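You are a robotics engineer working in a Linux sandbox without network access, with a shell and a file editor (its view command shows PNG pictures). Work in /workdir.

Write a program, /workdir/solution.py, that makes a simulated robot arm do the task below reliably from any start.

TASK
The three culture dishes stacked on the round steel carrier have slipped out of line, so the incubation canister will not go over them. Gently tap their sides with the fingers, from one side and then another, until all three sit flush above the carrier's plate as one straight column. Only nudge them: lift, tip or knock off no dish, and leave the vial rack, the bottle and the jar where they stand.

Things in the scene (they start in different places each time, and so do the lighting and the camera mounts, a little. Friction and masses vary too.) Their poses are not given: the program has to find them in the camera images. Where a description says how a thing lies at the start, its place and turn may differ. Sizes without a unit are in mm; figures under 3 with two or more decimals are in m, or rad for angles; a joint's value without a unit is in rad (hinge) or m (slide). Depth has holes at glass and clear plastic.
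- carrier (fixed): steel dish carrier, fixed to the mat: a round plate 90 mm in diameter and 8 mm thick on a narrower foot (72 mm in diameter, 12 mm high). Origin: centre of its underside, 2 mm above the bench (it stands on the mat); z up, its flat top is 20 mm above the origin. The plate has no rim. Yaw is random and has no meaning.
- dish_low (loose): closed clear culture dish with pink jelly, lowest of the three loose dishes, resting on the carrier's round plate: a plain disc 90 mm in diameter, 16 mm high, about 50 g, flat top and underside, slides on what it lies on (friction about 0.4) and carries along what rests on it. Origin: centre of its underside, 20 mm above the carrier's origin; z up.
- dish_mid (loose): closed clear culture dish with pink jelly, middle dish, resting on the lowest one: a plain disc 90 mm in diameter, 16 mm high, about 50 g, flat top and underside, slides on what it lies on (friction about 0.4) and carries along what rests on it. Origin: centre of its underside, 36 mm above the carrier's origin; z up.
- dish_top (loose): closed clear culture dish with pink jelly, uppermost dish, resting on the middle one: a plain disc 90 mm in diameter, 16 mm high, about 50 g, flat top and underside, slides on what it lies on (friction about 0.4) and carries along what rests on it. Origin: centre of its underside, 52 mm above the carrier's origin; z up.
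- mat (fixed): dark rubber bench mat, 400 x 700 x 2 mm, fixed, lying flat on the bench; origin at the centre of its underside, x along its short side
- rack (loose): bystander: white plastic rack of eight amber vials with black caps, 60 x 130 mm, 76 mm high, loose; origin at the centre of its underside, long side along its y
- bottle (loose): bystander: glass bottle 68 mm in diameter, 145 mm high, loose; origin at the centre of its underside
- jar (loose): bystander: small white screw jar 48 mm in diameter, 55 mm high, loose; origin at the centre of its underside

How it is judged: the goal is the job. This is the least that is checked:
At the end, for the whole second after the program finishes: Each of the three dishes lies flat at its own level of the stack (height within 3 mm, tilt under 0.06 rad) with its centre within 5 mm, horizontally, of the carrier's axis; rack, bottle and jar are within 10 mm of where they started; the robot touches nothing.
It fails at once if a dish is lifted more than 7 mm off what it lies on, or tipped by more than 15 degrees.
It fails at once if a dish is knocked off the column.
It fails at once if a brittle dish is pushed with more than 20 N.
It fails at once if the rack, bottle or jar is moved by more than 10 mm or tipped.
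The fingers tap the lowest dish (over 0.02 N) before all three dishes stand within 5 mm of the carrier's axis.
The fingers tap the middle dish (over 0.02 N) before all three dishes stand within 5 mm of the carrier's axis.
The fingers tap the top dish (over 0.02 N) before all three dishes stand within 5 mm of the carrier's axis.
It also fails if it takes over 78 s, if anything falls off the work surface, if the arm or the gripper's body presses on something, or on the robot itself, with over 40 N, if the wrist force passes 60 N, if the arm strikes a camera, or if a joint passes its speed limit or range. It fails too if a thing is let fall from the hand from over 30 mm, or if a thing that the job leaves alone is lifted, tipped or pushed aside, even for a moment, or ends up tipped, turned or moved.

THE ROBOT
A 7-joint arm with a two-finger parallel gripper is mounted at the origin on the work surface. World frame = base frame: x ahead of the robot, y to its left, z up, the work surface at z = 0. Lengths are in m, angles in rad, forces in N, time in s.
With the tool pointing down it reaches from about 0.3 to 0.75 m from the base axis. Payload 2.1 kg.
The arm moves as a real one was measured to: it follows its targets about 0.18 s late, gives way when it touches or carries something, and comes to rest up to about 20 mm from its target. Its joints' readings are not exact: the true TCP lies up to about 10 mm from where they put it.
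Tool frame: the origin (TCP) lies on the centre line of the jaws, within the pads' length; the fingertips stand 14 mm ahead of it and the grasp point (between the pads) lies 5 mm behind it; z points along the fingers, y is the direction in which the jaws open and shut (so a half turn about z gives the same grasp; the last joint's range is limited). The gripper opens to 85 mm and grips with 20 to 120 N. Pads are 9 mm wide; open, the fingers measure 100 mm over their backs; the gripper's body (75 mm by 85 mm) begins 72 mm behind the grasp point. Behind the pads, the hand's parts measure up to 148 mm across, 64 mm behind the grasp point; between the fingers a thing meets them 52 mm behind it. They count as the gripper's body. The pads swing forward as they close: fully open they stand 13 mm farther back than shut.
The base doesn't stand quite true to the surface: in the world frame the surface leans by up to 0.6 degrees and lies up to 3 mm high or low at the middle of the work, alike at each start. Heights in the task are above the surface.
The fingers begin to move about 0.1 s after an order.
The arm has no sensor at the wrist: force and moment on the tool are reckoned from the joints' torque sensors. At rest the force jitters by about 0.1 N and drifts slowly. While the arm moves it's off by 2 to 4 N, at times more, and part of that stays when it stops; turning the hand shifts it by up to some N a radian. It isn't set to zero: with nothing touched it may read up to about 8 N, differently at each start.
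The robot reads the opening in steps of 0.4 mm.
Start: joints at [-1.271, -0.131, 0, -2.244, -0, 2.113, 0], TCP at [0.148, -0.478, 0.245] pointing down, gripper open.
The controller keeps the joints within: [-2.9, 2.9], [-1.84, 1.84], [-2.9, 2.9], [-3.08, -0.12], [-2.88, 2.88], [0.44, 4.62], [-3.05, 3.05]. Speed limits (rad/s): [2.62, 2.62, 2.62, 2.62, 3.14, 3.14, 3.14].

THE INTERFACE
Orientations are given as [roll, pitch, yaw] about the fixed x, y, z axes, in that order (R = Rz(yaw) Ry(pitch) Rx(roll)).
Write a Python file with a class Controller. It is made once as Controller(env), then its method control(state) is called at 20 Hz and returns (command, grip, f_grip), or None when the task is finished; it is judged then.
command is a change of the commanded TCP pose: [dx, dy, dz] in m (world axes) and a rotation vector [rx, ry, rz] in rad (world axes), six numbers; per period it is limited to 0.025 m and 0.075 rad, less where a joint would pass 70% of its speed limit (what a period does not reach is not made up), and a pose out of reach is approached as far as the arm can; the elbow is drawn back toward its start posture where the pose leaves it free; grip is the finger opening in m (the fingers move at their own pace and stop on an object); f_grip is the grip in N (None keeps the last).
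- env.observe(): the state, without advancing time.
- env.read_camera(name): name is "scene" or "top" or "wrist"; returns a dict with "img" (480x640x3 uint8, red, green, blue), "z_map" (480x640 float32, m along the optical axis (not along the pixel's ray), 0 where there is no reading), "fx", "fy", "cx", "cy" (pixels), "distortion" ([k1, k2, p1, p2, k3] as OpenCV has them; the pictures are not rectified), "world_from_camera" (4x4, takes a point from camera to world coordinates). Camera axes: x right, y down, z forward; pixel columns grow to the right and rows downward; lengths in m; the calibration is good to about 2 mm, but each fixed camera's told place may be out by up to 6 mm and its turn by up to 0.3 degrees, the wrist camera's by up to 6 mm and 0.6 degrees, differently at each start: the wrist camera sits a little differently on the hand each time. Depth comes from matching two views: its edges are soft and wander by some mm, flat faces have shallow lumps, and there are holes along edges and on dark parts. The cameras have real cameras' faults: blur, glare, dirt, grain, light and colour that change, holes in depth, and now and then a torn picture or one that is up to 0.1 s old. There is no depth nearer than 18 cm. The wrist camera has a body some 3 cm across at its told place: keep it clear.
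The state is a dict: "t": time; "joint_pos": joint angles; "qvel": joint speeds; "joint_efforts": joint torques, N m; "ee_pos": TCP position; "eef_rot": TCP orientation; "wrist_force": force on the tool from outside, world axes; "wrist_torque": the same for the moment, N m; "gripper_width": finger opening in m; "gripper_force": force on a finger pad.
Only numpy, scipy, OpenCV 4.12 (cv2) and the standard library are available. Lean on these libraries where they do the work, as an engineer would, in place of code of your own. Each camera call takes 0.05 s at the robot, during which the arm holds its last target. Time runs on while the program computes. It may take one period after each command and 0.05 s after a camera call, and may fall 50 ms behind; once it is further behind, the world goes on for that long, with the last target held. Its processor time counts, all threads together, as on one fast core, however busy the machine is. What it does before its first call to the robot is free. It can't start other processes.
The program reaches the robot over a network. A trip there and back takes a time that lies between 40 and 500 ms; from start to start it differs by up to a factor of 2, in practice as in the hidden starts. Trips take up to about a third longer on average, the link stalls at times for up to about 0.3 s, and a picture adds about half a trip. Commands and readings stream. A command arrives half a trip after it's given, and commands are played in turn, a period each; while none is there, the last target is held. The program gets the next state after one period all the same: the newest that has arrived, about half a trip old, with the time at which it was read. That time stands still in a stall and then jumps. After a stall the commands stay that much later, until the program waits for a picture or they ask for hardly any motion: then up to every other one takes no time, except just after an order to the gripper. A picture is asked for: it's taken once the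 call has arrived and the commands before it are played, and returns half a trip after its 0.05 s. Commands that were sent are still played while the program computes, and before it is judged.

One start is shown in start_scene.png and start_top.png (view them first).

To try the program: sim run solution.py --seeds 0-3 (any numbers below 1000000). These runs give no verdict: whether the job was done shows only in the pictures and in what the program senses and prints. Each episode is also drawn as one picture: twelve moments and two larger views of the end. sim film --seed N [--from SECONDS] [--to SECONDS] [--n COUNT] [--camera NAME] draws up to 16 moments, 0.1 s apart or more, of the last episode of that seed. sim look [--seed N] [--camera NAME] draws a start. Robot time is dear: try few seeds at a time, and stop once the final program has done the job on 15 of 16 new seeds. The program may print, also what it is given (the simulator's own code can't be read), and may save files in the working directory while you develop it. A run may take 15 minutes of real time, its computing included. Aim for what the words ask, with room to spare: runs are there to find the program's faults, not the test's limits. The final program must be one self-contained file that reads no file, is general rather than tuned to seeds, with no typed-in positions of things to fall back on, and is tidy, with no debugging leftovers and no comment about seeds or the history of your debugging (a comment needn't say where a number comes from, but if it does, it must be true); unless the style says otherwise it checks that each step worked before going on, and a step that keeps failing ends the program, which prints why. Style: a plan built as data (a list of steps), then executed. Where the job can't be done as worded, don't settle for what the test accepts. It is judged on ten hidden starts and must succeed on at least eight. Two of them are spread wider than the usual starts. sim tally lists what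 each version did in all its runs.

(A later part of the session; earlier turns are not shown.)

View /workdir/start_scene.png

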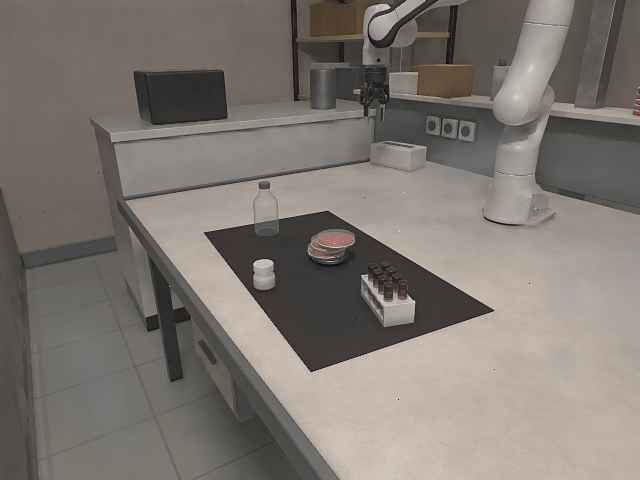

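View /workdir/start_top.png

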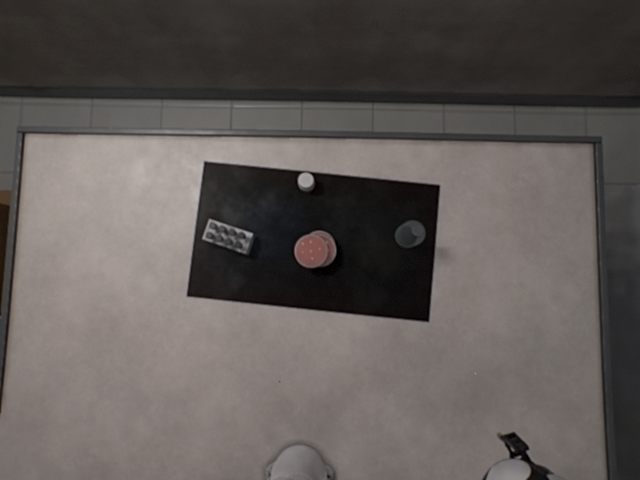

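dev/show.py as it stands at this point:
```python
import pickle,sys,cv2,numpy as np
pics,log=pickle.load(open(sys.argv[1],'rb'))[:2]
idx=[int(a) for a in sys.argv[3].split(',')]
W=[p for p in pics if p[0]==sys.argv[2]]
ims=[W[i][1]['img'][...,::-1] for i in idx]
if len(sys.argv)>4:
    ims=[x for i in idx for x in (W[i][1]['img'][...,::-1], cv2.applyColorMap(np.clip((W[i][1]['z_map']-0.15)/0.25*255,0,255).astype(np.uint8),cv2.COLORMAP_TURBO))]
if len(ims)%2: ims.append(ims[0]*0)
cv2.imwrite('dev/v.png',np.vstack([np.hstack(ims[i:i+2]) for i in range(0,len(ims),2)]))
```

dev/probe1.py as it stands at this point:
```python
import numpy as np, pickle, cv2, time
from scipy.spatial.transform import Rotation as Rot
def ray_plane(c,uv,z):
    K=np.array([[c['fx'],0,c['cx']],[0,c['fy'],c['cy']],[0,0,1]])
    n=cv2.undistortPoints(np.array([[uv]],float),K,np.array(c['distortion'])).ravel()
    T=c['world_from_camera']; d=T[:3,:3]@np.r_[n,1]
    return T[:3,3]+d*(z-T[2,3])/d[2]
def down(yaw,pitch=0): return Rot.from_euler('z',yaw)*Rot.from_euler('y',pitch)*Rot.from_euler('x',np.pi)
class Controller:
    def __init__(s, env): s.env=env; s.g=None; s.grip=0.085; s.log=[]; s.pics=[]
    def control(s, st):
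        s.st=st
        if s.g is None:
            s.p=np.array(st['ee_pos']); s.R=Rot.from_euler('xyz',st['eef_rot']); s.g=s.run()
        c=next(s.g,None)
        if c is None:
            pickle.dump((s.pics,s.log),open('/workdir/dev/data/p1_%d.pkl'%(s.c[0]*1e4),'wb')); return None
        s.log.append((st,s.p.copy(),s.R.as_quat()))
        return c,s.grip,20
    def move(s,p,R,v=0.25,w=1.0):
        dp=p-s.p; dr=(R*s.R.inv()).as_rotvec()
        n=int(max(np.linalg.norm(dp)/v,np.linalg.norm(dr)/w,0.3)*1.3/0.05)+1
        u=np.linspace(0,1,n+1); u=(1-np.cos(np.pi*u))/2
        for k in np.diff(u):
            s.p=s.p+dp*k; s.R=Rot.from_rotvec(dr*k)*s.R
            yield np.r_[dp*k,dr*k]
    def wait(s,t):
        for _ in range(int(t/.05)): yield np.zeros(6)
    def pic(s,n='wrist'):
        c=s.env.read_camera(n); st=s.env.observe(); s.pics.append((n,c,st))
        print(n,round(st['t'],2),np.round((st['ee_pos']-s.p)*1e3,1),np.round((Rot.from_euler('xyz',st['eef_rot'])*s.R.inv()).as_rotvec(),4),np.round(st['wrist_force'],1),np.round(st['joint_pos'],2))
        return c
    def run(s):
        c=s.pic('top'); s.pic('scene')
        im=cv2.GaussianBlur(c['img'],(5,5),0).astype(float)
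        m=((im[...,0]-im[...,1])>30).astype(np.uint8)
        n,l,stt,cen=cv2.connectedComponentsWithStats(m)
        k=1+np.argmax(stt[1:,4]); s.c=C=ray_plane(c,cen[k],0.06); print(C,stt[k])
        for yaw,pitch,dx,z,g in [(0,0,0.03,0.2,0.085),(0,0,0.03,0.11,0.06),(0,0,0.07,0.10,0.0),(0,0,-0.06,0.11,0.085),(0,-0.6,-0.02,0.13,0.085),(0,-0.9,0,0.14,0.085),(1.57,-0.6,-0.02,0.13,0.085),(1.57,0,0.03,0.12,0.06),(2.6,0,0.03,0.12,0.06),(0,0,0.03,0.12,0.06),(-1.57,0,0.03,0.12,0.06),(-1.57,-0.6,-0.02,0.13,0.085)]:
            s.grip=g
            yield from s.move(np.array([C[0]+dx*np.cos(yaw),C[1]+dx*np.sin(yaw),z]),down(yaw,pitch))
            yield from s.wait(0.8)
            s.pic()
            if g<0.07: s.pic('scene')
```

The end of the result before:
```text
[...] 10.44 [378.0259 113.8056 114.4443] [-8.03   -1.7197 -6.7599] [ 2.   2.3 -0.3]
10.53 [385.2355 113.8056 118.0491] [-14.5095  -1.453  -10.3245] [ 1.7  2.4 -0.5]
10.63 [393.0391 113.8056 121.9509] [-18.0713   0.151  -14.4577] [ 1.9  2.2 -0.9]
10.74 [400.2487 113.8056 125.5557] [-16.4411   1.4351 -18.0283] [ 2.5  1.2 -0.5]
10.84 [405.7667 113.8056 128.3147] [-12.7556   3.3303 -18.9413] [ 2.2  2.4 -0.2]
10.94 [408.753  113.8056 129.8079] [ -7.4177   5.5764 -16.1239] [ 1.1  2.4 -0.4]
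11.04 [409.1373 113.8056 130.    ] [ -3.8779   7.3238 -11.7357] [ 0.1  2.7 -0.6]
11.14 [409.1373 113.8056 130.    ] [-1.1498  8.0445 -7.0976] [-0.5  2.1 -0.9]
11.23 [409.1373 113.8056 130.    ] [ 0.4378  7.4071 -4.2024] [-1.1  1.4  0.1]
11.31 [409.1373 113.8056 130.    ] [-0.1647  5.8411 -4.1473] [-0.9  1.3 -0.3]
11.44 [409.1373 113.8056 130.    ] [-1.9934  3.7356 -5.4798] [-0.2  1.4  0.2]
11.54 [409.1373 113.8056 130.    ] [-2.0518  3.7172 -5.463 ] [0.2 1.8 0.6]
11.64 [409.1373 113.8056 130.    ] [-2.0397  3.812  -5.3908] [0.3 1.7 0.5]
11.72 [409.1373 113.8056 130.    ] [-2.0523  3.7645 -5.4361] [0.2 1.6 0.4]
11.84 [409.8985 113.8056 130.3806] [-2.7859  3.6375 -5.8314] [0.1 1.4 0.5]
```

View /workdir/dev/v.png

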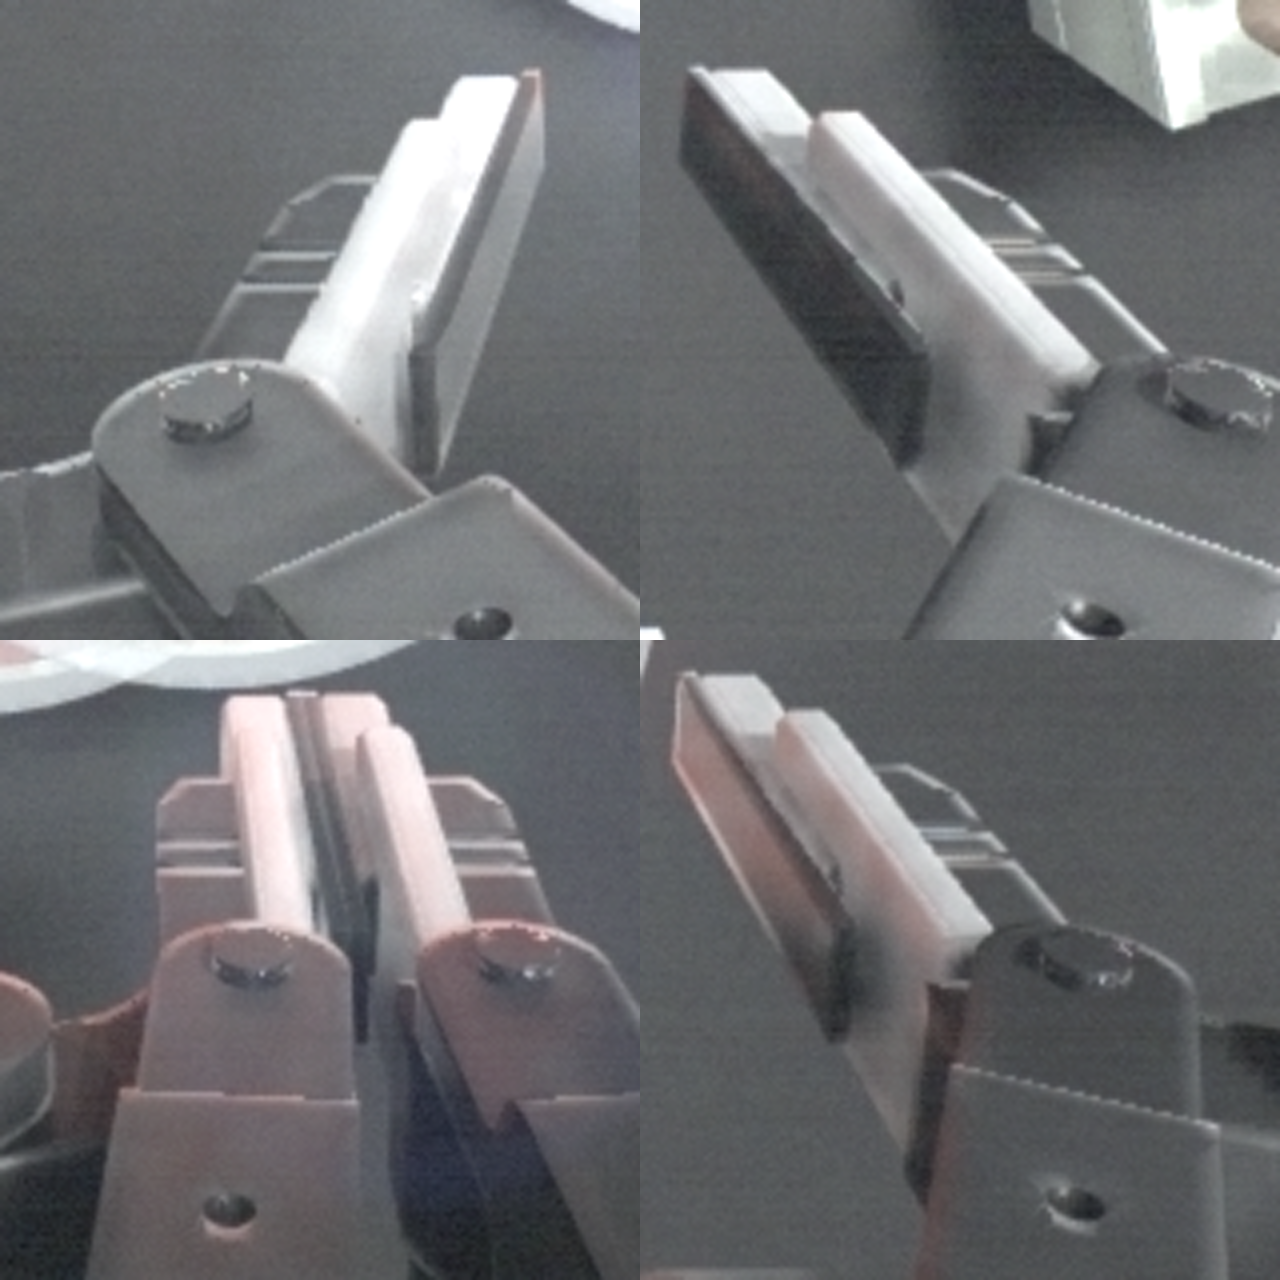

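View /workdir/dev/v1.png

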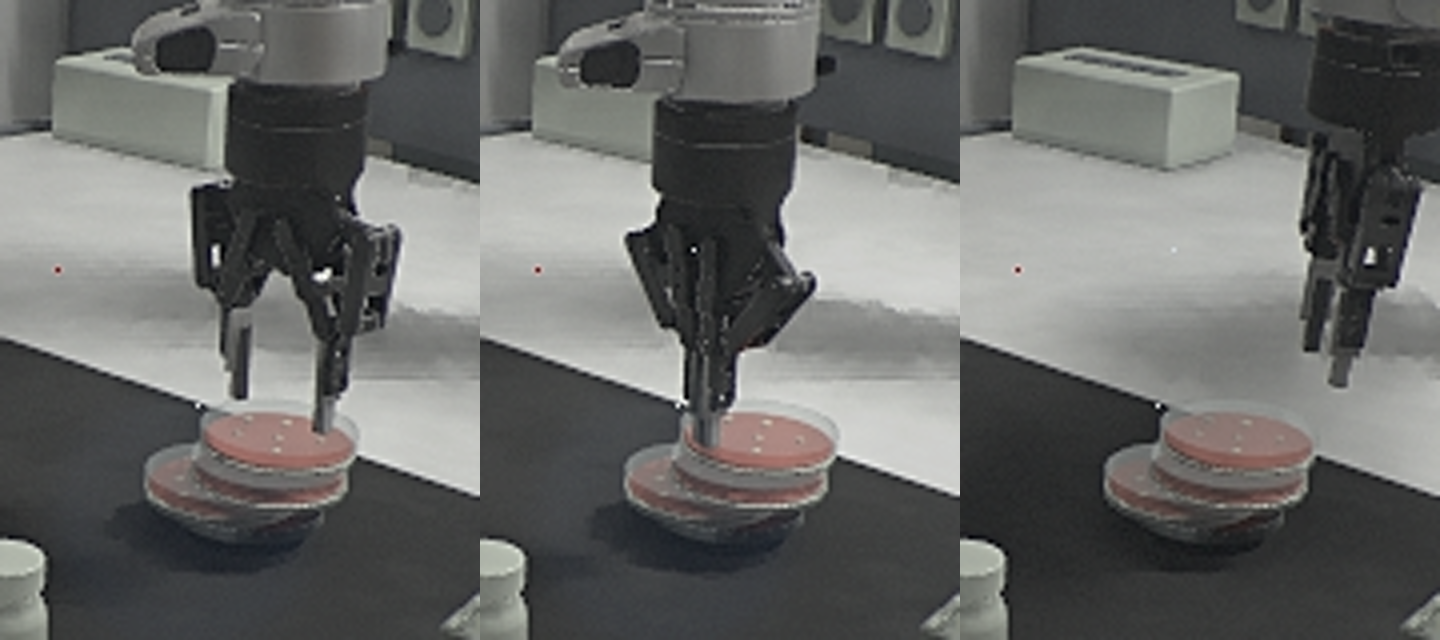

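```bash
cd /workdir; cat > dev/z2.py <<'E'
import pickle,sys,cv2,numpy as np
from scipy.spatial.transform import Rotation as Rot
np.set_printoptions(precision=1,suppress=True,linewidth=150)
pics,log=pickle.load(open('dev/data/p1_4291.pkl','rb'))
W=[p for p in pics if p[0]=='wrist']
R=Rot.from_rotvec([-0.2032,0.2012,-1.5625]).as_matrix(); t=np.array([-72.8,18.4,-157.9])
def ray(u,v): return R@np.array([(u-316.42)/493.37,(v-217.2)/493.37,1])
def L(x,y): return ray(100+(x+.5)/4-.5,280+(y+.5)/4-.5)
def Rr(x,y): return ray(470+(x-640+.5)/4-.5,280+(y+.5)/4-.5)
def pair(name,a,b,half):
    s=2*half/(a[1]/a[2]-b[1]/b[2]); print(name,t+a/a[2]*s,t+b/b[2]*s)
pair('tip near',L(542,70),Rr(688,68),42.56)
pair('tip far',L(545,160),Rr(679,160),42.56)
pair('pad end near',L(436,350),Rr(915,350),42.56)
pair('pad end far',L(437,470),Rr(902,465),42.56)
pair('tip back',L(456,76),Rr(768,70),50)
for h in (45,46,47):pair('step inner %d'%h,L(445,120),Rr(818,112),h)
for h in (49,50,51):pair('step outer %d'%h,L(410,120),Rr(860,112),h)
for h in (49,50,51):pair('step outer end %d'%h,L(283,360),Rr(1095,365),h)
pair('hinge',L(207,390),Rr(1220,385),50)
pair('back tip',L(330,177),Rr(950,170),55)
for n,c,st in W[:4]:
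    z=c['z_map'];v,u=np.nonzero((z>0.22))
    P=np.c_[(u-c['cx'])/c['fx'],(v-c['cy'])/c['fy'],np.ones(len(u))]*z[v,u][:,None]
    T=c['world_from_camera'];P=P@T[:3,:3].T+T[:3,3]
    m=np.abs(P[:,2]-np.median(P[:,2]))<0.006
    A=np.c_[P[m,:2]-[.43,.114],np.ones(m.sum())];k=np.linalg.lstsq(A,P[m,2],rcond=None)[0]
    print(k*1e3,np.std(A@k-P[m,2])*1e3)
z=W[0][1]['z_map'];print((z[295:312,480:500]*1e3).astype(int))
E
python3 dev/z2.py
```

```text
tip near [-2.6 46.6 -0.1] [ -3.  -38.5  -0.1]
tip far [ 5.8 46.7 -0.2] [  5.7 -38.4  -0.2]
pad end near [ -2.9  46.3 -44.6] [ -3.  -38.8 -44.6]
pad end far [  5.5  46.6 -45.3] [  5.  -38.5 -45.3]
tip back [-1.7 54.3  0.7] [ -2.4 -45.7   0.7]
step inner 45 [ -8.9  49.9 -23.2] [ -9.7 -40.1 -23.2]
step inner 46 [ -7.4  50.6 -20.2] [ -8.3 -41.4 -20.2]
step inner 47 [ -6.   51.3 -17.2] [ -6.9 -42.7 -17.2]
step outer 49 [ -7.3  53.3 -19.9] [ -8.2 -44.7 -19.9]
step outer 50 [ -6.   54.  -17.1] [ -6.8 -46.  -17.1]
step outer 51 [ -4.7  54.7 -14.3] [ -5.5 -47.3 -14.3]
step outer end 49 [ -7.9  53.1 -53.9] [ -7.8 -44.9 -53.9]
step outer end 50 [ -6.6  53.9 -51.8] [ -6.5 -46.1 -51.8]
step outer end 51 [ -5.3  54.6 -49.7] [ -5.1 -47.4 -49.7]
hinge [-12.2  54.2 -63.6] [-12.7 -45.8 -63.6]
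back tip [ -3.7  59.  -22.2] [ -4.5 -51.  -22.2]
[ 14.2 -12.   12.7] 0.8750249965215977
[14.4 -8.5 12.3] 0.7294130601868702
[14.6 -8.3 11.8] 0.7102856739271222
[24.7 -5.  14.2] 0.9461378907955137
[[362 362 360 362 360 361 362 363 364 365 366 366 362 363 363 362 358 359 360 359]
 [  0   0   0   0   0   0   0   0   0   0 358 357   0 350 345 342 339 336 334 333]
 [330   0   0   0   0   0   0 324 329 333 337 335 326   0   0   0   0   0   0   0]
 [  0   0   0   0   0   0   0   0   0   0   0   0   0   0   0   0   0   0   0   0]
 [  0   0   0   0   0   0   0   0   0   0 254 249 241   0   0 217 209 203 200 197]
 [  0   0   0   0   0   0   0   0 210 213 213 212 205 201 194 189 187 183 180   0]
 [  0   0 207 191   0   0   0   0 185 187 188 187 184 181   0   0   0   0   0   0]
 [  0   0 199 185   0   0   0   0   0   0   0   0   0   0   0   0   0   0   0   0]
 [  0 215 195 180   0   0   0   0   0   0   0   0   0   0   0   0   0   0   0   0]
 [  0 211 190   0   0   0   0   0   0   0   0   0   0   0   0   0   0   0   0   0]
 [  0 207 186   0   0   0   0   0   0   0   0   0   0   0   0   0   0   0   0   0]
 [  0 202 184   0   0   0   0   0   0   0   0   0   0   0   0   0   0   0   0   0]
 [  0 197 181   0   0   0   0   0   0   0   0   0   0   0   0   0   0   0   0   0]
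 [  0 191   0   0   0   0   0   0   0   0   0   0   0   0   0   0   0   0   0   0]
 [207 187   0   0   0   0   0   0   0   0   0   0   0   0   0   0   0   0   0   0]
 [204 185   0   0   0   0   0   0   0   0   0   0   0   0   0   0   0   0   0   0]
 [201 182   0   0   0   0   0   0   0   0   0   0   0   0   0   0   0   0   0   0]]
```

```bash
cd /workdir; cat > dev/probe2.py <<'E'
exec(open('/workdir/dev/probe1.py').read().replace("p1_","p2_"))
E
python3 - <<'E'
s=open('/workdir/dev/probe1.py').read().replace("p1_","p2_")
s=s[:s.index("        for yaw,pitch,dx")]+'''
        h=np.arctan2(C[1],C[0]); s.grip=0.074
        CAM=np.array([-0.0728,0.0184,-0.158]); AX=np.array([np.sin(0.11),0,np.cos(0.11)])
        def view(yaw,pitch,roll,D):
            R=Rot.from_euler('z',h+yaw)*Rot.from_euler('x',roll)*Rot.from_euler('y',pitch)*Rot.from_euler('x',np.pi)
            return np.r_[C[:2],0.04]-R.apply(CAM+AX*D),R
        yield from s.move(np.r_[C[:2]*0.9,0.25],down(h),0.4)
        for a in [(0,0,0.65,0.3),(0,0.1,0,0.3),(0,0,-0.65,0.3),(0,0.6,0,0.3)]:
            yield from s.move(*view(*a)); yield from s.wait(0.7); s.pic()
        for yaw,dx,z in [(0,-0.03,0.13),(1.2,-0.03,0.13),(1.2,0.06,0.11)]:
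            yaw+=h
            yield from s.move(np.array([C[0]+dx*np.cos(yaw),C[1]+dx*np.sin(yaw),z]),down(yaw))
            yield from s.wait(0.7); s.pic()
        for d in [(-.03,0,0),(.03,0,0),(0,.03,0),(0,-.03,0),(0,0,.03),(0,0,-.03)]:
            yield from s.move(s.p+d,s.R,0.025); yield from s.wait(0.7)
'''
open('/workdir/dev/probe2.py','w').write(s)
E
sim run dev/probe2.py --seeds 2-4; ls dev/data
```

```text
seed 2: ran (30.76 s)
  peaks (forces smoothed over 0.04 s; joint_speed as a share of its limit): {'wrist_N': 14.19, 'joint_speed': 0.61}
  printed:
    top 0.25 [-0. -0.  0.] [-0. -0. -0.] [-0.1 -0.5 -3. ] [-1.27 -0.13  0.   -2.25 -0.    2.11 -0.  ]
    scene 0.49 [-0.  0. -0.] [ 0.  0. -0.] [-0.1 -0.4 -3. ] [-1.27 -0.13  0.   -2.25 -0.    2.11  0.  ]
    [ 0.54881159 -0.00571078  0.06      ] [288 258  26  28 559]
    wrist 4.22 [ -0.7  -3.2 -10.2] [-0.0192  0.006  -0.0105] [-0.2 -0.1 -1.9] [-0.57  0.42  0.22 -1.83  0.54  1.96 -0.62]
    wrist 6.14 [-0.1  2.2 -8.5] [ 0.0132 -0.0056  0.0034] [-0.8  1.2 -2.1] [-0.11  0.32  0.14 -1.85 -0.03  2.07  0.05]
    wrist 7.97 [-2.5 -0.  -5.4] [ 0.0086 -0.0045  0.0079] [-1.1  0.9 -4.3] [ 0.42  0.46 -0.03 -1.8  -0.62  1.92  0.72]
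    wrist 10.09 [-12.6  11.4  -3.8] [-0.1103 -0.084   0.0135] [ 0.1  0.7 -4. ] [ 0.08  1.16 -0.04 -0.52 -0.04  1.17  0.08]
    wrist 11.82 [73.3 21.7 -7.4] [-0.0742  0.2108 -0.0068] [ 0.4  0.5 -3. ] [ 0.1   0.44 -0.05 -1.77 -0.05  2.    0.09]
    wrist 14.37 [71.4 22.7 -2.9] [-0.2157  0.002  -0.0436] [-1.   1.5 -4.1] [ 0.05  0.34  0.   -1.95 -0.28  2.26 -0.91]
    wrist 15.79 [66.4 18.8 -0.8] [-0.2182 -0.0222 -0.0056] [-2.4  2.1 -2.6] [ 0.18  0.46 -0.   -1.83 -0.28  2.25 -0.82]
seed 3: ran (29.5 s)
  peaks (forces smoothed over 0.04 s; joint_speed as a share of its limit): {'wrist_N': 6.83, 'joint_speed': 0.63}
  printed:
    top 0.12 [-0. -0.  0.] [-0.  0.  0.] [1.  0.6 1.3] [-1.27 -0.13 -0.   -2.25  0.    2.11 -0.  ]
    scene 0.29 [-0.  0. -0.] [0. 0. 0.] [1.2 0.5 1.3] [-1.27 -0.13 -0.   -2.25  0.    2.11 -0.  ]
    [0.47434884 0.00100374 0.06      ] [293 280  25  23 427]
    wrist 3.77 [ -1.1  -3.  -10.6] [-0.0198  0.0085 -0.0071] [-0.7 -0.7  0.1] [-0.48  0.23  0.08 -2.1   0.61  1.98 -0.74]
    wrist 5.47 [ 1.   2.9 -4.7] [0.0178 0.0015 0.0041] [-0.1  1.3 -0.4] [-0.13  0.12  0.17 -2.13  0.    2.14  0.03]
    wrist 7.19 [-3.6  0.3 -6.1] [0.0135 0.     0.006 ] [-1.2  0.4 -0. ] [ 0.35  0.29  0.11 -2.06 -0.65  1.95  0.82]
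    wrist 9.23 [-0.6 -3.  -5.7] [-0.0247 -0.0135 -0.0076] [-0.5  0.9 -0.4] [ 0.01  0.81  0.02 -1.18 -0.01  1.4   0.05]
    wrist 10.84 [31.   4.8 -6.7] [-0.0137  0.1403 -0.0127] [-0.6  0.4  0.1] [ 0.    0.08  0.01 -2.32 -0.01  2.25  0.04]
    wrist 13.29 [32.9  9.7 -2. ] [-0.1082  0.0617 -0.0234] [-1.5 -0.3 -0.4] [-0.01  0.07  0.01 -2.32 -0.15  2.32 -1.06]
    wrist 14.62 [26.1  6.1 -2.5] [-0.1056  0.0549  0.0081] [-1.3 -0.1 -0.3] [ 0.1   0.19  0.06 -2.22 -0.15  2.33 -0.95]
seed 4: stopped at 0.38 s: the program stopped with an error, or used up its computing time (0.38 s)
  peaks (forces smoothed over 0.04 s; joint_speed as a share of its limit): {'wrist_N': 0.04, 'joint_speed': 0.0}
  printed:
    Traceback (most recent call last):
      File "/workdir/dev/probe2.py", line 15, in control
        c=next(s.g,None)
      File "/workdir/dev/probe2.py", line 38, in run
        k=1+np.argmax(stt[1:,4]); s.c=C=ray_plane(c,cen[k],0.06); print(C,stt[k])
            ~~~~~~~~~^^^^^^^^^^^
    ValueError: attempt to get argmax of an empty sequence
    top 0.16 [-0.  0. -0.] [ 0.  0. -0.] [-3.7 -0.9 -0.8] [-1.27 -0.13 -0.   -2.25  0.    2.11 -0.  ]
    scene 0.33 [-0. -0. -0.] [-0.      0.     -0.0001] [-3.7 -0.8 -0.8] [-1.27 -0.13 -0.   -2.25 -0.    2.11  0.  ]
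seed 2 drawn, picture: /workdir/pics/film_5_2.png
seed 3 drawn, picture: /workdir/pics/film_5_3.png
3 run
p0.pkl
p1_4291.pkl
p2_4743.pkl
p2_5488.pkl
```

```bash
cd /workdir; python3 dev/show.py dev/data/p2_5488.pkl wrist 0,1,2,3,4,5; cp dev/v.png dev/v1.png; python3 dev/show.py dev/data/p2_4743.pkl wrist 0,2,3 d; sim look --seed 4 --camera top
```

View /workdir/dev/v1.png

View /workdir/dev/v.png

```text
picture: /workdir/pics/look_4.png
```

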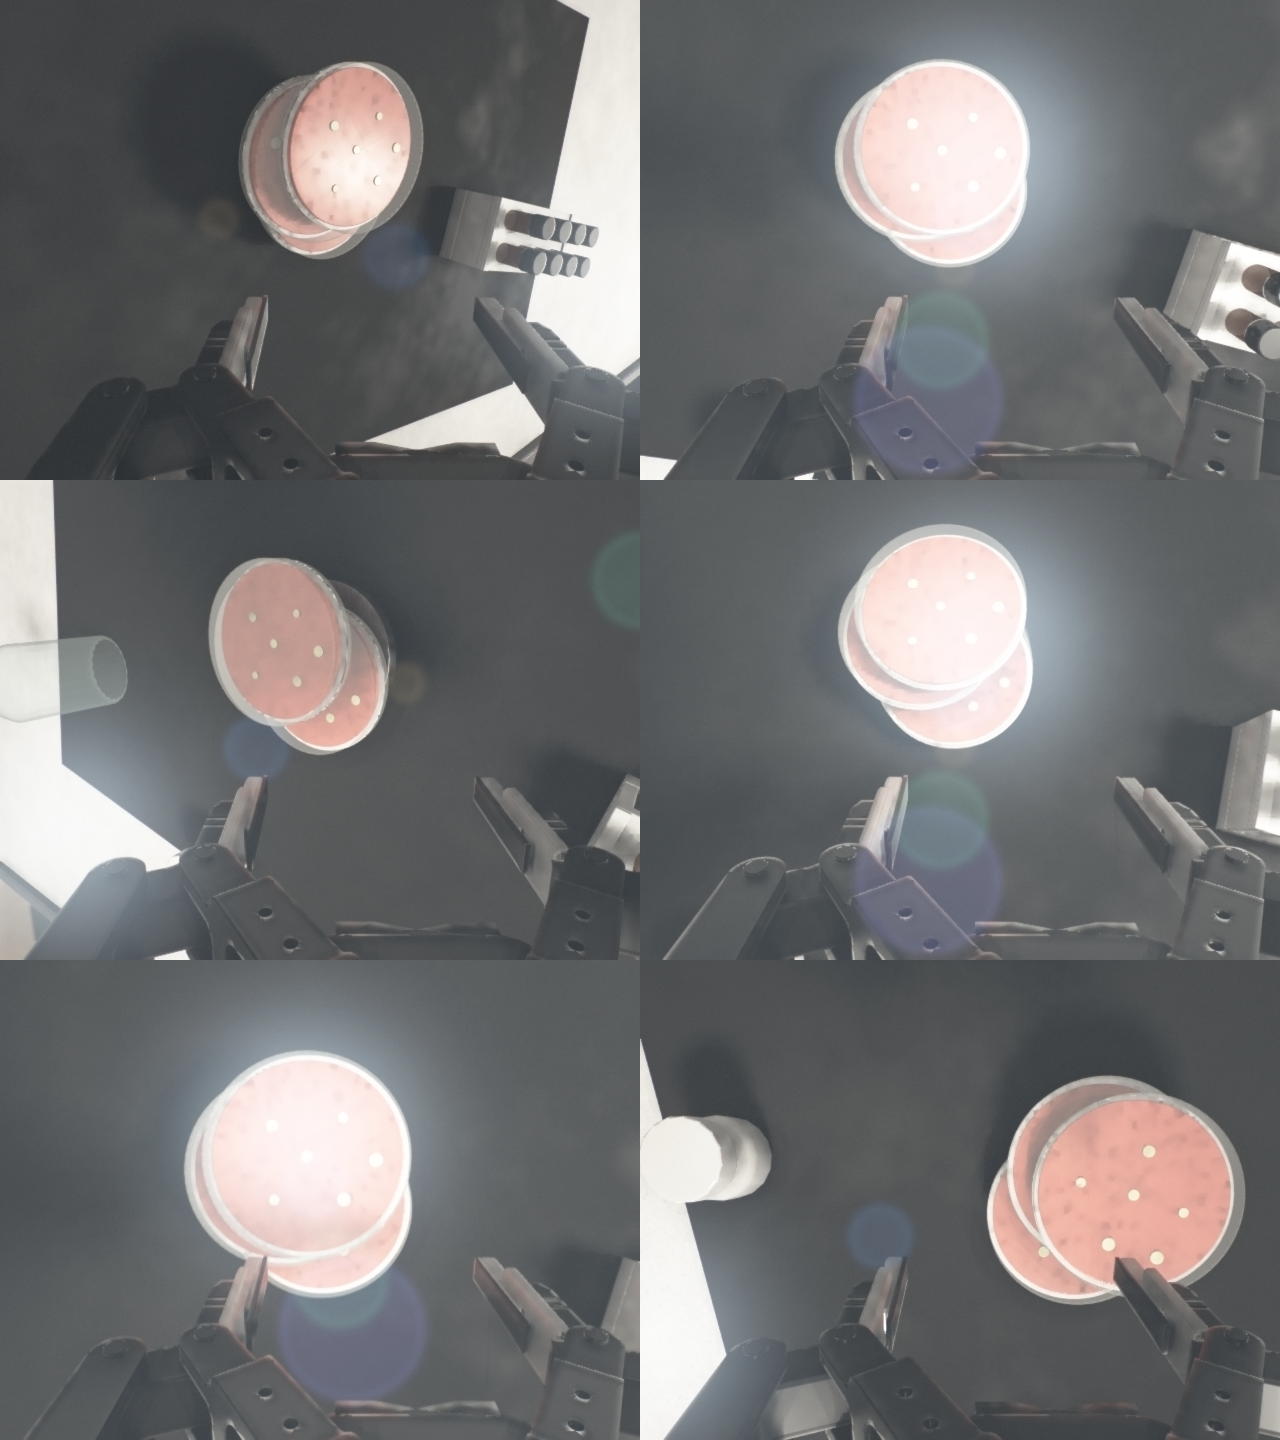

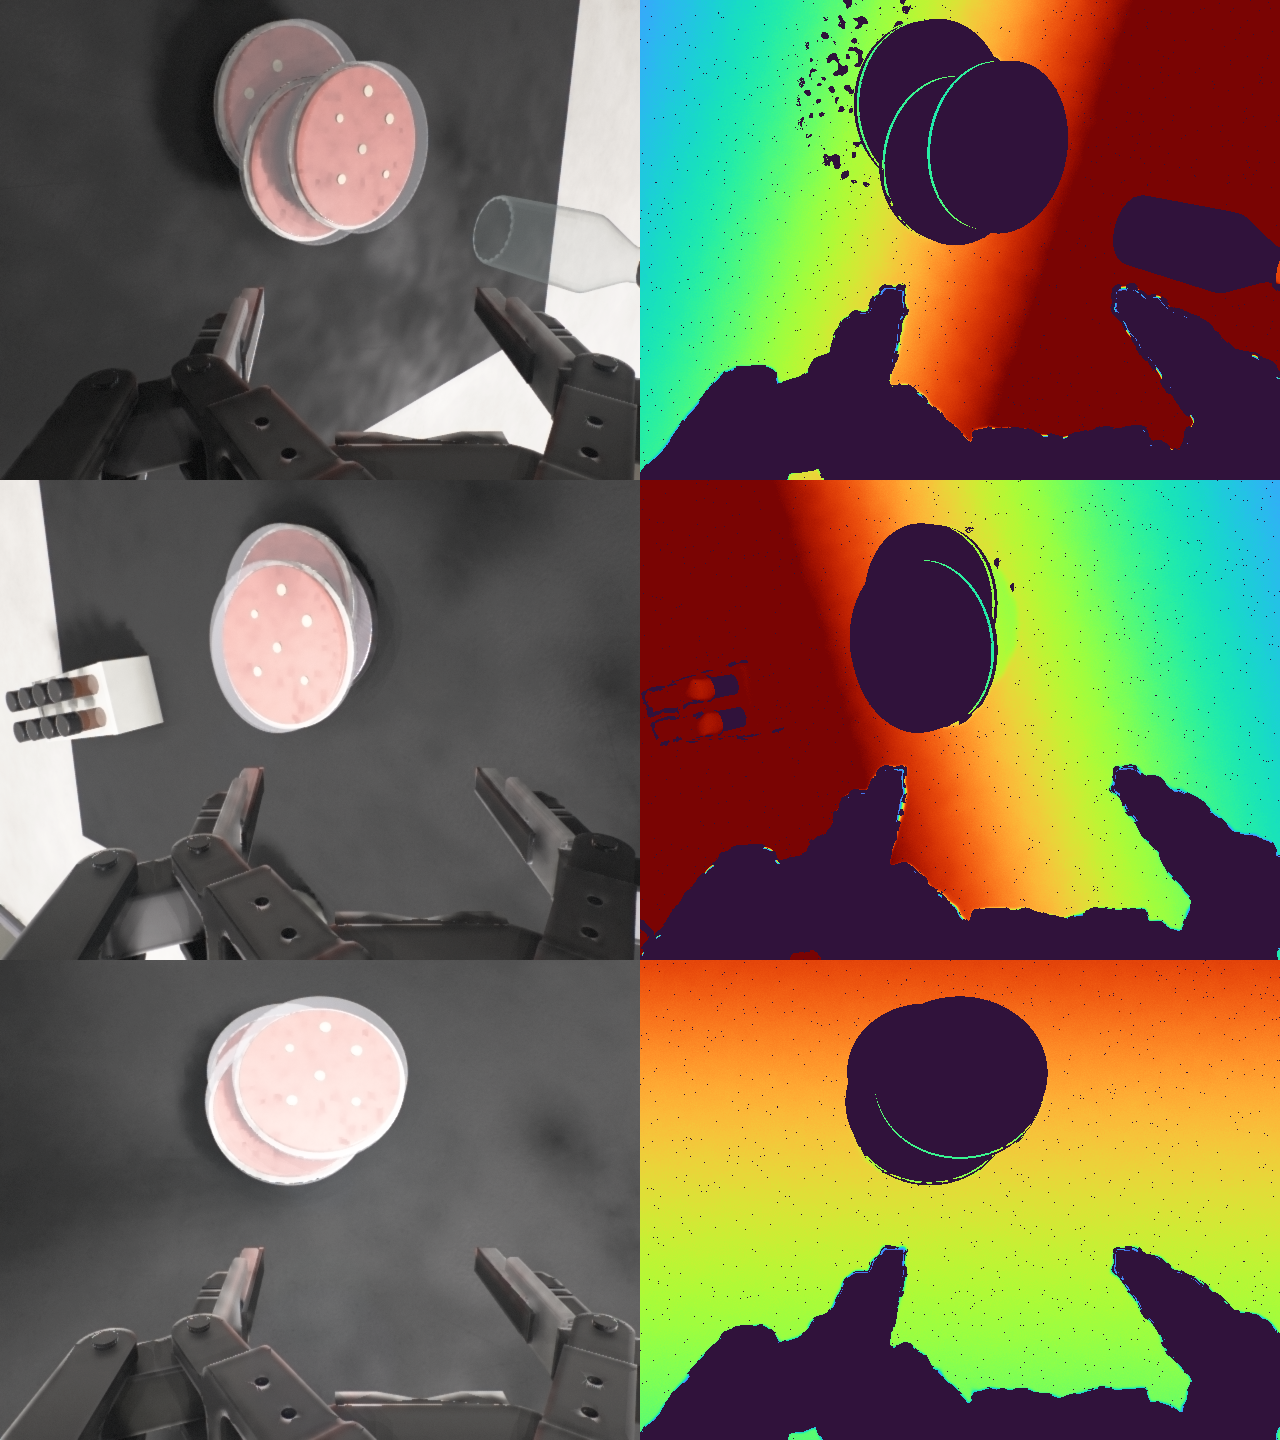

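View /workdir/pics/look_4.png

```bash
cd /workdir; cat > dev/z3.py <<'E'
import pickle,sys,cv2,numpy as np
from scipy.spatial.transform import Rotation as Rot
np.set_printoptions(precision=1,suppress=True,linewidth=150)
rows=[]
for f,i in (('p2_5488',2),('p2_4743',2),('p1_4291',4)):
    pics,log=pickle.load(open('dev/data/%s.pkl'%f,'rb'))
    c=[p for p in pics if p[0]=='wrist'][i][1]
    z=c['z_map'];v,u=np.mgrid[:480,:640]
    P=np.dstack([(u-c['cx'])/c['fx'],(v-c['cy'])/c['fy'],np.ones(u.shape)])*z[...,None]
    T=c['world_from_camera'];P=P@T[:3,:3].T+T[:3,3]
    m=(z>.2)&(np.hypot(u-320,v-160)<200);m&=np.abs(P[...,2]-np.median(P[m][:,2]))<.008
    k=np.linalg.lstsq(np.c_[P[m][:,:2],np.ones(m.sum())],P[m][:,2],rcond=None)[0]
    H=P[...,2]-P[...,:2]@k[:2]-k[2]
    hc=cv2.applyColorMap(np.clip((H+.004)/.03*255,0,255).astype(np.uint8),cv2.COLORMAP_TURBO);hc[z==0]=0
    sl=np.s_[70:230,230:430]
    rows.append(np.hstack([cv2.resize(x[sl],None,fx=3,fy=3,interpolation=cv2.INTER_NEAREST) for x in (cv2.convertScaleAbs(c['img'][...,::-1],alpha=1.5),hc)]))
cv2.imwrite('dev/v.png',np.vstack(rows))
pics,log=pickle.load(open('dev/data/p2_4743.pkl','rb'))
st0,p0,_=log[-290]
for st,p,q in log[-290::3]: print(round(st['t'],2),(p-p0)*1e3,(st['ee_pos']-st0['ee_pos'])*1e3,st['wrist_force'].round(1))
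E
python3 dev/z3.py
```

View /workdir/dev/v.png

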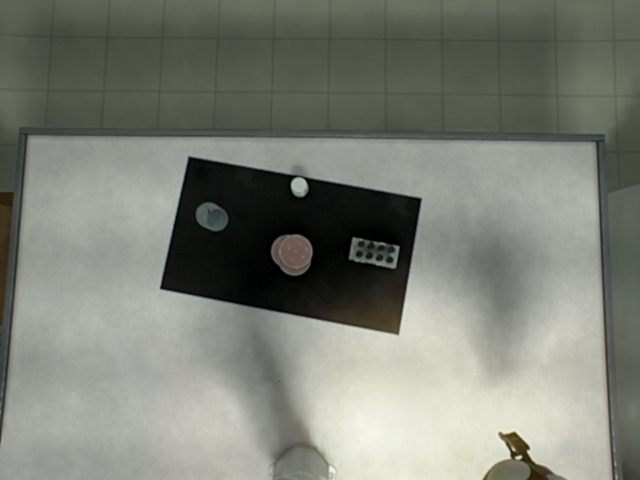

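```text
13.45 [0. 0. 0.] [0. 0. 0.] [-1.6 -0.3 -0.5]
13.6 [14.5 37.6 -9. ] [0.5 1.3 0.1] [-1.3 -1.8 -0.8]
13.75 [ 21.2  54.9 -13.1] [ 3.6 18.9 -2.6] [-3.  -3.2  0.9]
13.9 [ 21.2  54.9 -13.1] [12.6 55.7 -9.3] [-1.6 -0.2 -0.1]
14.05 [ 21.2  54.9 -13.1] [ 20.3  82.  -17.2] [-1.1  1.3  0.2]
14.2 [ 21.2  54.9 -13.1] [ 23.4  84.3 -21.2] [-1.   0.2 -0.1]
14.34 [ 21.2  54.9 -13.1] [ 24.8  81.9 -21. ] [-1.1 -0.  -0.1]
14.67 [ 20.9  54.9 -13.1] [ 25.6  80.3 -20.5] [-1.4  0.1 -0.4]
14.82 [ 19.5  54.9 -13.1] [ 25.6  80.1 -20.5] [-1.7 -0.  -0.4]
14.93 [ 16.8  54.9 -13.1] [ 25.7  79.9 -20.5] [-1.6 -0.  -0.3]
14.93 [ 13.3  54.9 -13.1] [ 25.7  79.9 -20.5] [-1.6 -0.  -0.3]
15.27 [  9.2  54.9 -13.1] [ 25.6  79.8 -20.5] [-1.7 -0.1 -0.2]
15.42 [  4.8  54.9 -13.1] [ 25.6  79.9 -20.5] [-1.6 -0.1 -0.2]
15.57 [  0.5  54.9 -13.1] [ 25.6  80.1 -20.5] [-1.5 -0.3 -0.3]
15.72 [ -3.3  54.9 -13.1] [ 24.3  80.4 -21.5] [-0.5 -0.4 -0.1]
15.87 [ -6.2  54.9 -13.1] [ 21.   80.4 -23.5] [-0.1 -0.7  0.1]
16.01 [ -8.1  54.9 -13.1] [ 16.9  80.2 -24.5] [ 0.2 -1.1  0.4]
16.15 [ -8.8  54.9 -13.1] [ 13.1  80.  -24.2] [-0.3 -1.3  0.1]
16.32 [ -8.8  54.9 -13.1] [  9.2  79.8 -23.6] [-0.4 -1.2  0.6]
16.46 [ -8.8  54.9 -13.1] [  6.7  79.7 -23.3] [-0.7 -1.4  0.7]
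16.62 [ -8.8  54.9 -13.1] [  5.2  79.5 -23.2] [-0.8 -1.2  0.4]
16.77 [ -8.8  54.9 -13.1] [  4.8  79.4 -23.2] [-0.9 -1.2  0.3]
16.92 [ -8.5  54.9 -13.1] [  4.8  79.3 -23.2] [-1.1 -1.1  0.3]
17.07 [ -7.   54.9 -13.1] [  4.8  79.2 -23.2] [-1.  -1.1  0.3]
17.22 [ -4.4  54.9 -13.1] [  4.8  79.2 -23.2] [-0.9 -1.   0.4]
17.37 [ -0.8  54.9 -13.1] [  4.8  79.1 -23.2] [-1.  -1.   0.4]
17.52 [  3.3  54.9 -13.1] [  5.   79.  -23.2] [-1.  -0.9  0.3]
17.66 [  7.7  54.9 -13.1] [  5.3  78.8 -23.1] [-1.1 -1.   0.4]
17.82 [ 12.   54.9 -13.1] [  5.9  78.4 -23. ] [-1.  -0.7  0.5]
17.97 [ 15.7  54.9 -13.1] [  6.9  78.  -22.4] [-1.2 -0.8  0.5]
18.12 [ 18.7  54.9 -13.1] [ 10.   77.8 -20.2] [-1.3 -1.2  0.5]
18.27 [ 20.6  54.9 -13.1] [ 14.   77.8 -18.2] [-0.6 -1.7  0.8]
18.42 [ 21.2  54.9 -13.1] [ 18.1  77.9 -17.8] [-0.3 -2.1  0.6]
18.56 [ 21.2  54.9 -13.1] [ 21.7  78.  -18.5] [-0.1 -2.1  0.3]
18.72 [ 21.2  54.9 -13.1] [ 24.7  78.1 -19.2] [-0.4 -1.4  0.4]
18.87 [ 21.2  54.9 -13.1] [ 26.4  78.2 -19.6] [-0.3 -1.2  0.3]
19.02 [ 21.2  54.9 -13.1] [ 26.9  78.2 -19.6] [-0.3 -1.1  0.2]
19.17 [ 21.2  55.2 -13.1] [ 26.9  78.2 -19.6] [-0.3 -1.3  0.2]
19.32 [ 21.2  56.7 -13.1] [ 26.9  78.2 -19.6] [-0.3 -1.3  0.4]
19.47 [ 21.2  59.3 -13.1] [ 26.9  78.2 -19.6] [-0.3 -1.2  0.3]
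19.62 [ 21.2  62.9 -13.1] [ 26.9  78.2 -19.6] [-0.3 -1.4  0.2]
19.77 [ 21.2  67.  -13.1] [ 27.   79.1 -19.5] [-0.1 -1.5  0.4]
19.92 [ 21.2  71.4 -13.1] [ 27.1  81.  -19.4] [ 0.1 -1.1  0.7]
20.07 [ 21.2  75.7 -13.1] [ 27.3  83.8 -19.3] [-0.3 -0.9  0.6]
20.22 [ 21.2  79.5 -13.1] [ 27.5  87.4 -19.4] [-0.7 -1.3  0.7]
20.36 [ 21.2  82.4 -13.1] [ 27.8  91.3 -19.5] [-1.3 -1.   0.5]
20.52 [ 21.2  84.3 -13.1] [ 28.2  95.7 -19.6] [-1.2 -0.9 -0.1]
20.67 [ 21.2  84.9 -13.1] [ 28.5  99.5 -19.7] [-1.  -1.3  0.1]
20.82 [ 21.2  84.9 -13.1] [ 28.8 102.6 -19.8] [-1.1 -1.2  0.2]
20.97 [ 21.2  84.9 -13.1] [ 29.  104.8 -19.9] [-0.7 -1.   0. ]
21.12 [ 21.2  84.9 -13.1] [ 29.1 105.8 -19.9] [-0.8 -1.1  0. ]
21.27 [ 21.2  84.9 -13.1] [ 29.1 106.  -19.9] [-0.9 -1.1 -0.1]
21.42 [ 21.2  84.7 -13.1] [ 29.1 106.  -19.9] [-0.8 -1.2  0.1]
21.57 [ 21.2  83.2 -13.1] [ 29.1 106.1 -19.9] [-0.8 -1.4  0.2]
21.72 [ 21.2  80.6 -13.1] [ 29.1 106.3 -19.9] [-0.8 -1.3  0.3]
21.85 [ 21.2  77.  -13.1] [ 29.1 106.3 -19.9] [-0.7 -1.2  0.3]
22.02 [ 21.2  72.9 -13.1] [ 29.1 105.9 -19.9] [-0.8 -0.9  0.1]
22.16 [ 21.2  68.5 -13.1] [ 29.4 104.3 -19.9] [-0.8 -0.9 -0.1]
22.32 [ 21.2  64.2 -13.1] [ 29.8 101.5 -19.9] [-0.6 -0.2  0.5]
22.47 [ 21.2  60.4 -13.1] [ 30.4  98.4 -19.9] [-1.1 -0.1  0.6]
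22.62 [ 21.2  57.5 -13.1] [ 30.9  95.  -19.8] [-0.9 -0.5  0.5]
22.77 [ 21.2  55.6 -13.1] [ 31.4  91.6 -19.8] [-0.6 -0.3  0.6]
22.92 [ 21.2  54.9 -13.1] [ 31.8  88.4 -19.8] [-0.6  0.   0.6]
23.07 [ 21.2  54.9 -13.1] [ 32.3  85.4 -19.7] [ 0.2 -0.1  0.4]
23.22 [ 21.2  54.9 -13.1] [ 32.6  83.1 -19.7] [0.2 0.1 0.4]
23.37 [ 21.2  54.9 -13.1] [ 32.7  82.  -19.7] [ 0.3 -0.1  0.6]
23.52 [ 21.2  54.9 -13.1] [ 32.7  81.9 -19.7] [ 0.3 -0.   0.3]
23.67 [ 21.2  54.9 -12.8] [ 32.7  81.9 -19.7] [0.1 0.  0.3]
23.82 [ 21.2  54.9 -11.3] [ 32.7  81.9 -19.7] [0.2 0.2 0.4]
23.97 [21.2 54.9 -8.7] [ 32.7  81.9 -19.7] [0.3 0.1 0.4]
24.11 [21.2 54.9 -5.2] [ 32.7  81.9 -19.7] [0.2 0.  0.4]
24.27 [21.2 54.9 -1. ] [ 32.7  81.9 -19.7] [0.1 0.1 0.3]
24.42 [21.2 54.9  3.4] [ 32.4  81.7 -19.3] [0.1 0.1 0. ]
24.57 [21.2 54.9  7.7] [ 32.6  81.5 -16.3] [ 0.1 -0.2 -0. ]
24.7 [21.2 54.9 11.4] [ 32.9  81.2 -12. ] [ 0.  -0.6  0. ]
24.87 [21.2 54.9 14.4] [33.1 80.8 -6.5] [-0.4 -0.5 -0.5]
25.02 [21.2 54.9 16.3] [33.2 80.5 -2.4] [-0.6  0.1 -0.3]
25.15 [21.2 54.9 16.9] [33.2 80.4  0.3] [-0.6  0.2 -0.1]
25.32 [21.2 54.9 16.9] [33.2 80.2  2.6] [-0.6 -0.  -0.3]
25.46 [21.2 54.9 16.9] [33.2 80.2  3.3] [-0.8  0.1 -0.2]
25.62 [21.2 54.9 16.9] [33.2 80.2  3.4] [-0.6  0.  -0.5]
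25.77 [21.2 54.9 16.9] [33.2 80.1  3.3] [-0.5 -0.  -0.3]
25.92 [21.2 54.9 16.6] [33.2 80.1  3.3] [-0.7  0.1 -0.3]
26.06 [21.2 54.9 15.1] [33.2 80.1  3.4] [-0.6 -0.2 -0.5]
26.22 [21.2 54.9 12.5] [33.2 80.1  3.4] [-0.6  0.  -0.4]
26.37 [21.2 54.9  9. ] [33.2 80.1  3.4] [-0.7  0.  -0.4]
26.52 [21.2 54.9  4.8] [33.2 80.1  3.4] [-0.7  0.  -0.4]
26.67 [21.2 54.9  0.4] [33.1 80.1  3.2] [-0.5 -0.1 -0.2]
26.81 [21.2 54.9 -3.8] [32.4 80.   1.4] [-0.5 -0.5  0.2]
26.96 [21.2 54.9 -7.6] [31.  79.7 -2.5] [-0.1 -0.6  0.6]
27.12 [ 21.2  54.9 -10.6] [29.9 79.5 -7. ] [-0.4 -0.5  0.7]
27.27 [ 21.2  54.9 -12.4] [ 30.1  79.6 -10.9] [-0.7 -1.3  0.5]
27.42 [ 21.2  54.9 -13.1] [ 30.4  79.7 -14.1] [-0.9 -1.4  0.1]
27.57 [ 21.2  54.9 -13.1] [ 30.6  79.8 -16.2] [-1.2 -1.1 -0.4]
27.72 [ 21.2  54.9 -13.1] [ 30.6  79.8 -17. ] [-1.1 -1.5 -0.2]
27.87 [ 21.2  54.9 -13.1] [ 30.6  79.8 -17. ] [-1.2 -1.6 -0.1]
28.02 [ 21.2  54.9 -13.1] [ 30.6  79.8 -17. ] [-1.1 -1.7 -0.1]
```

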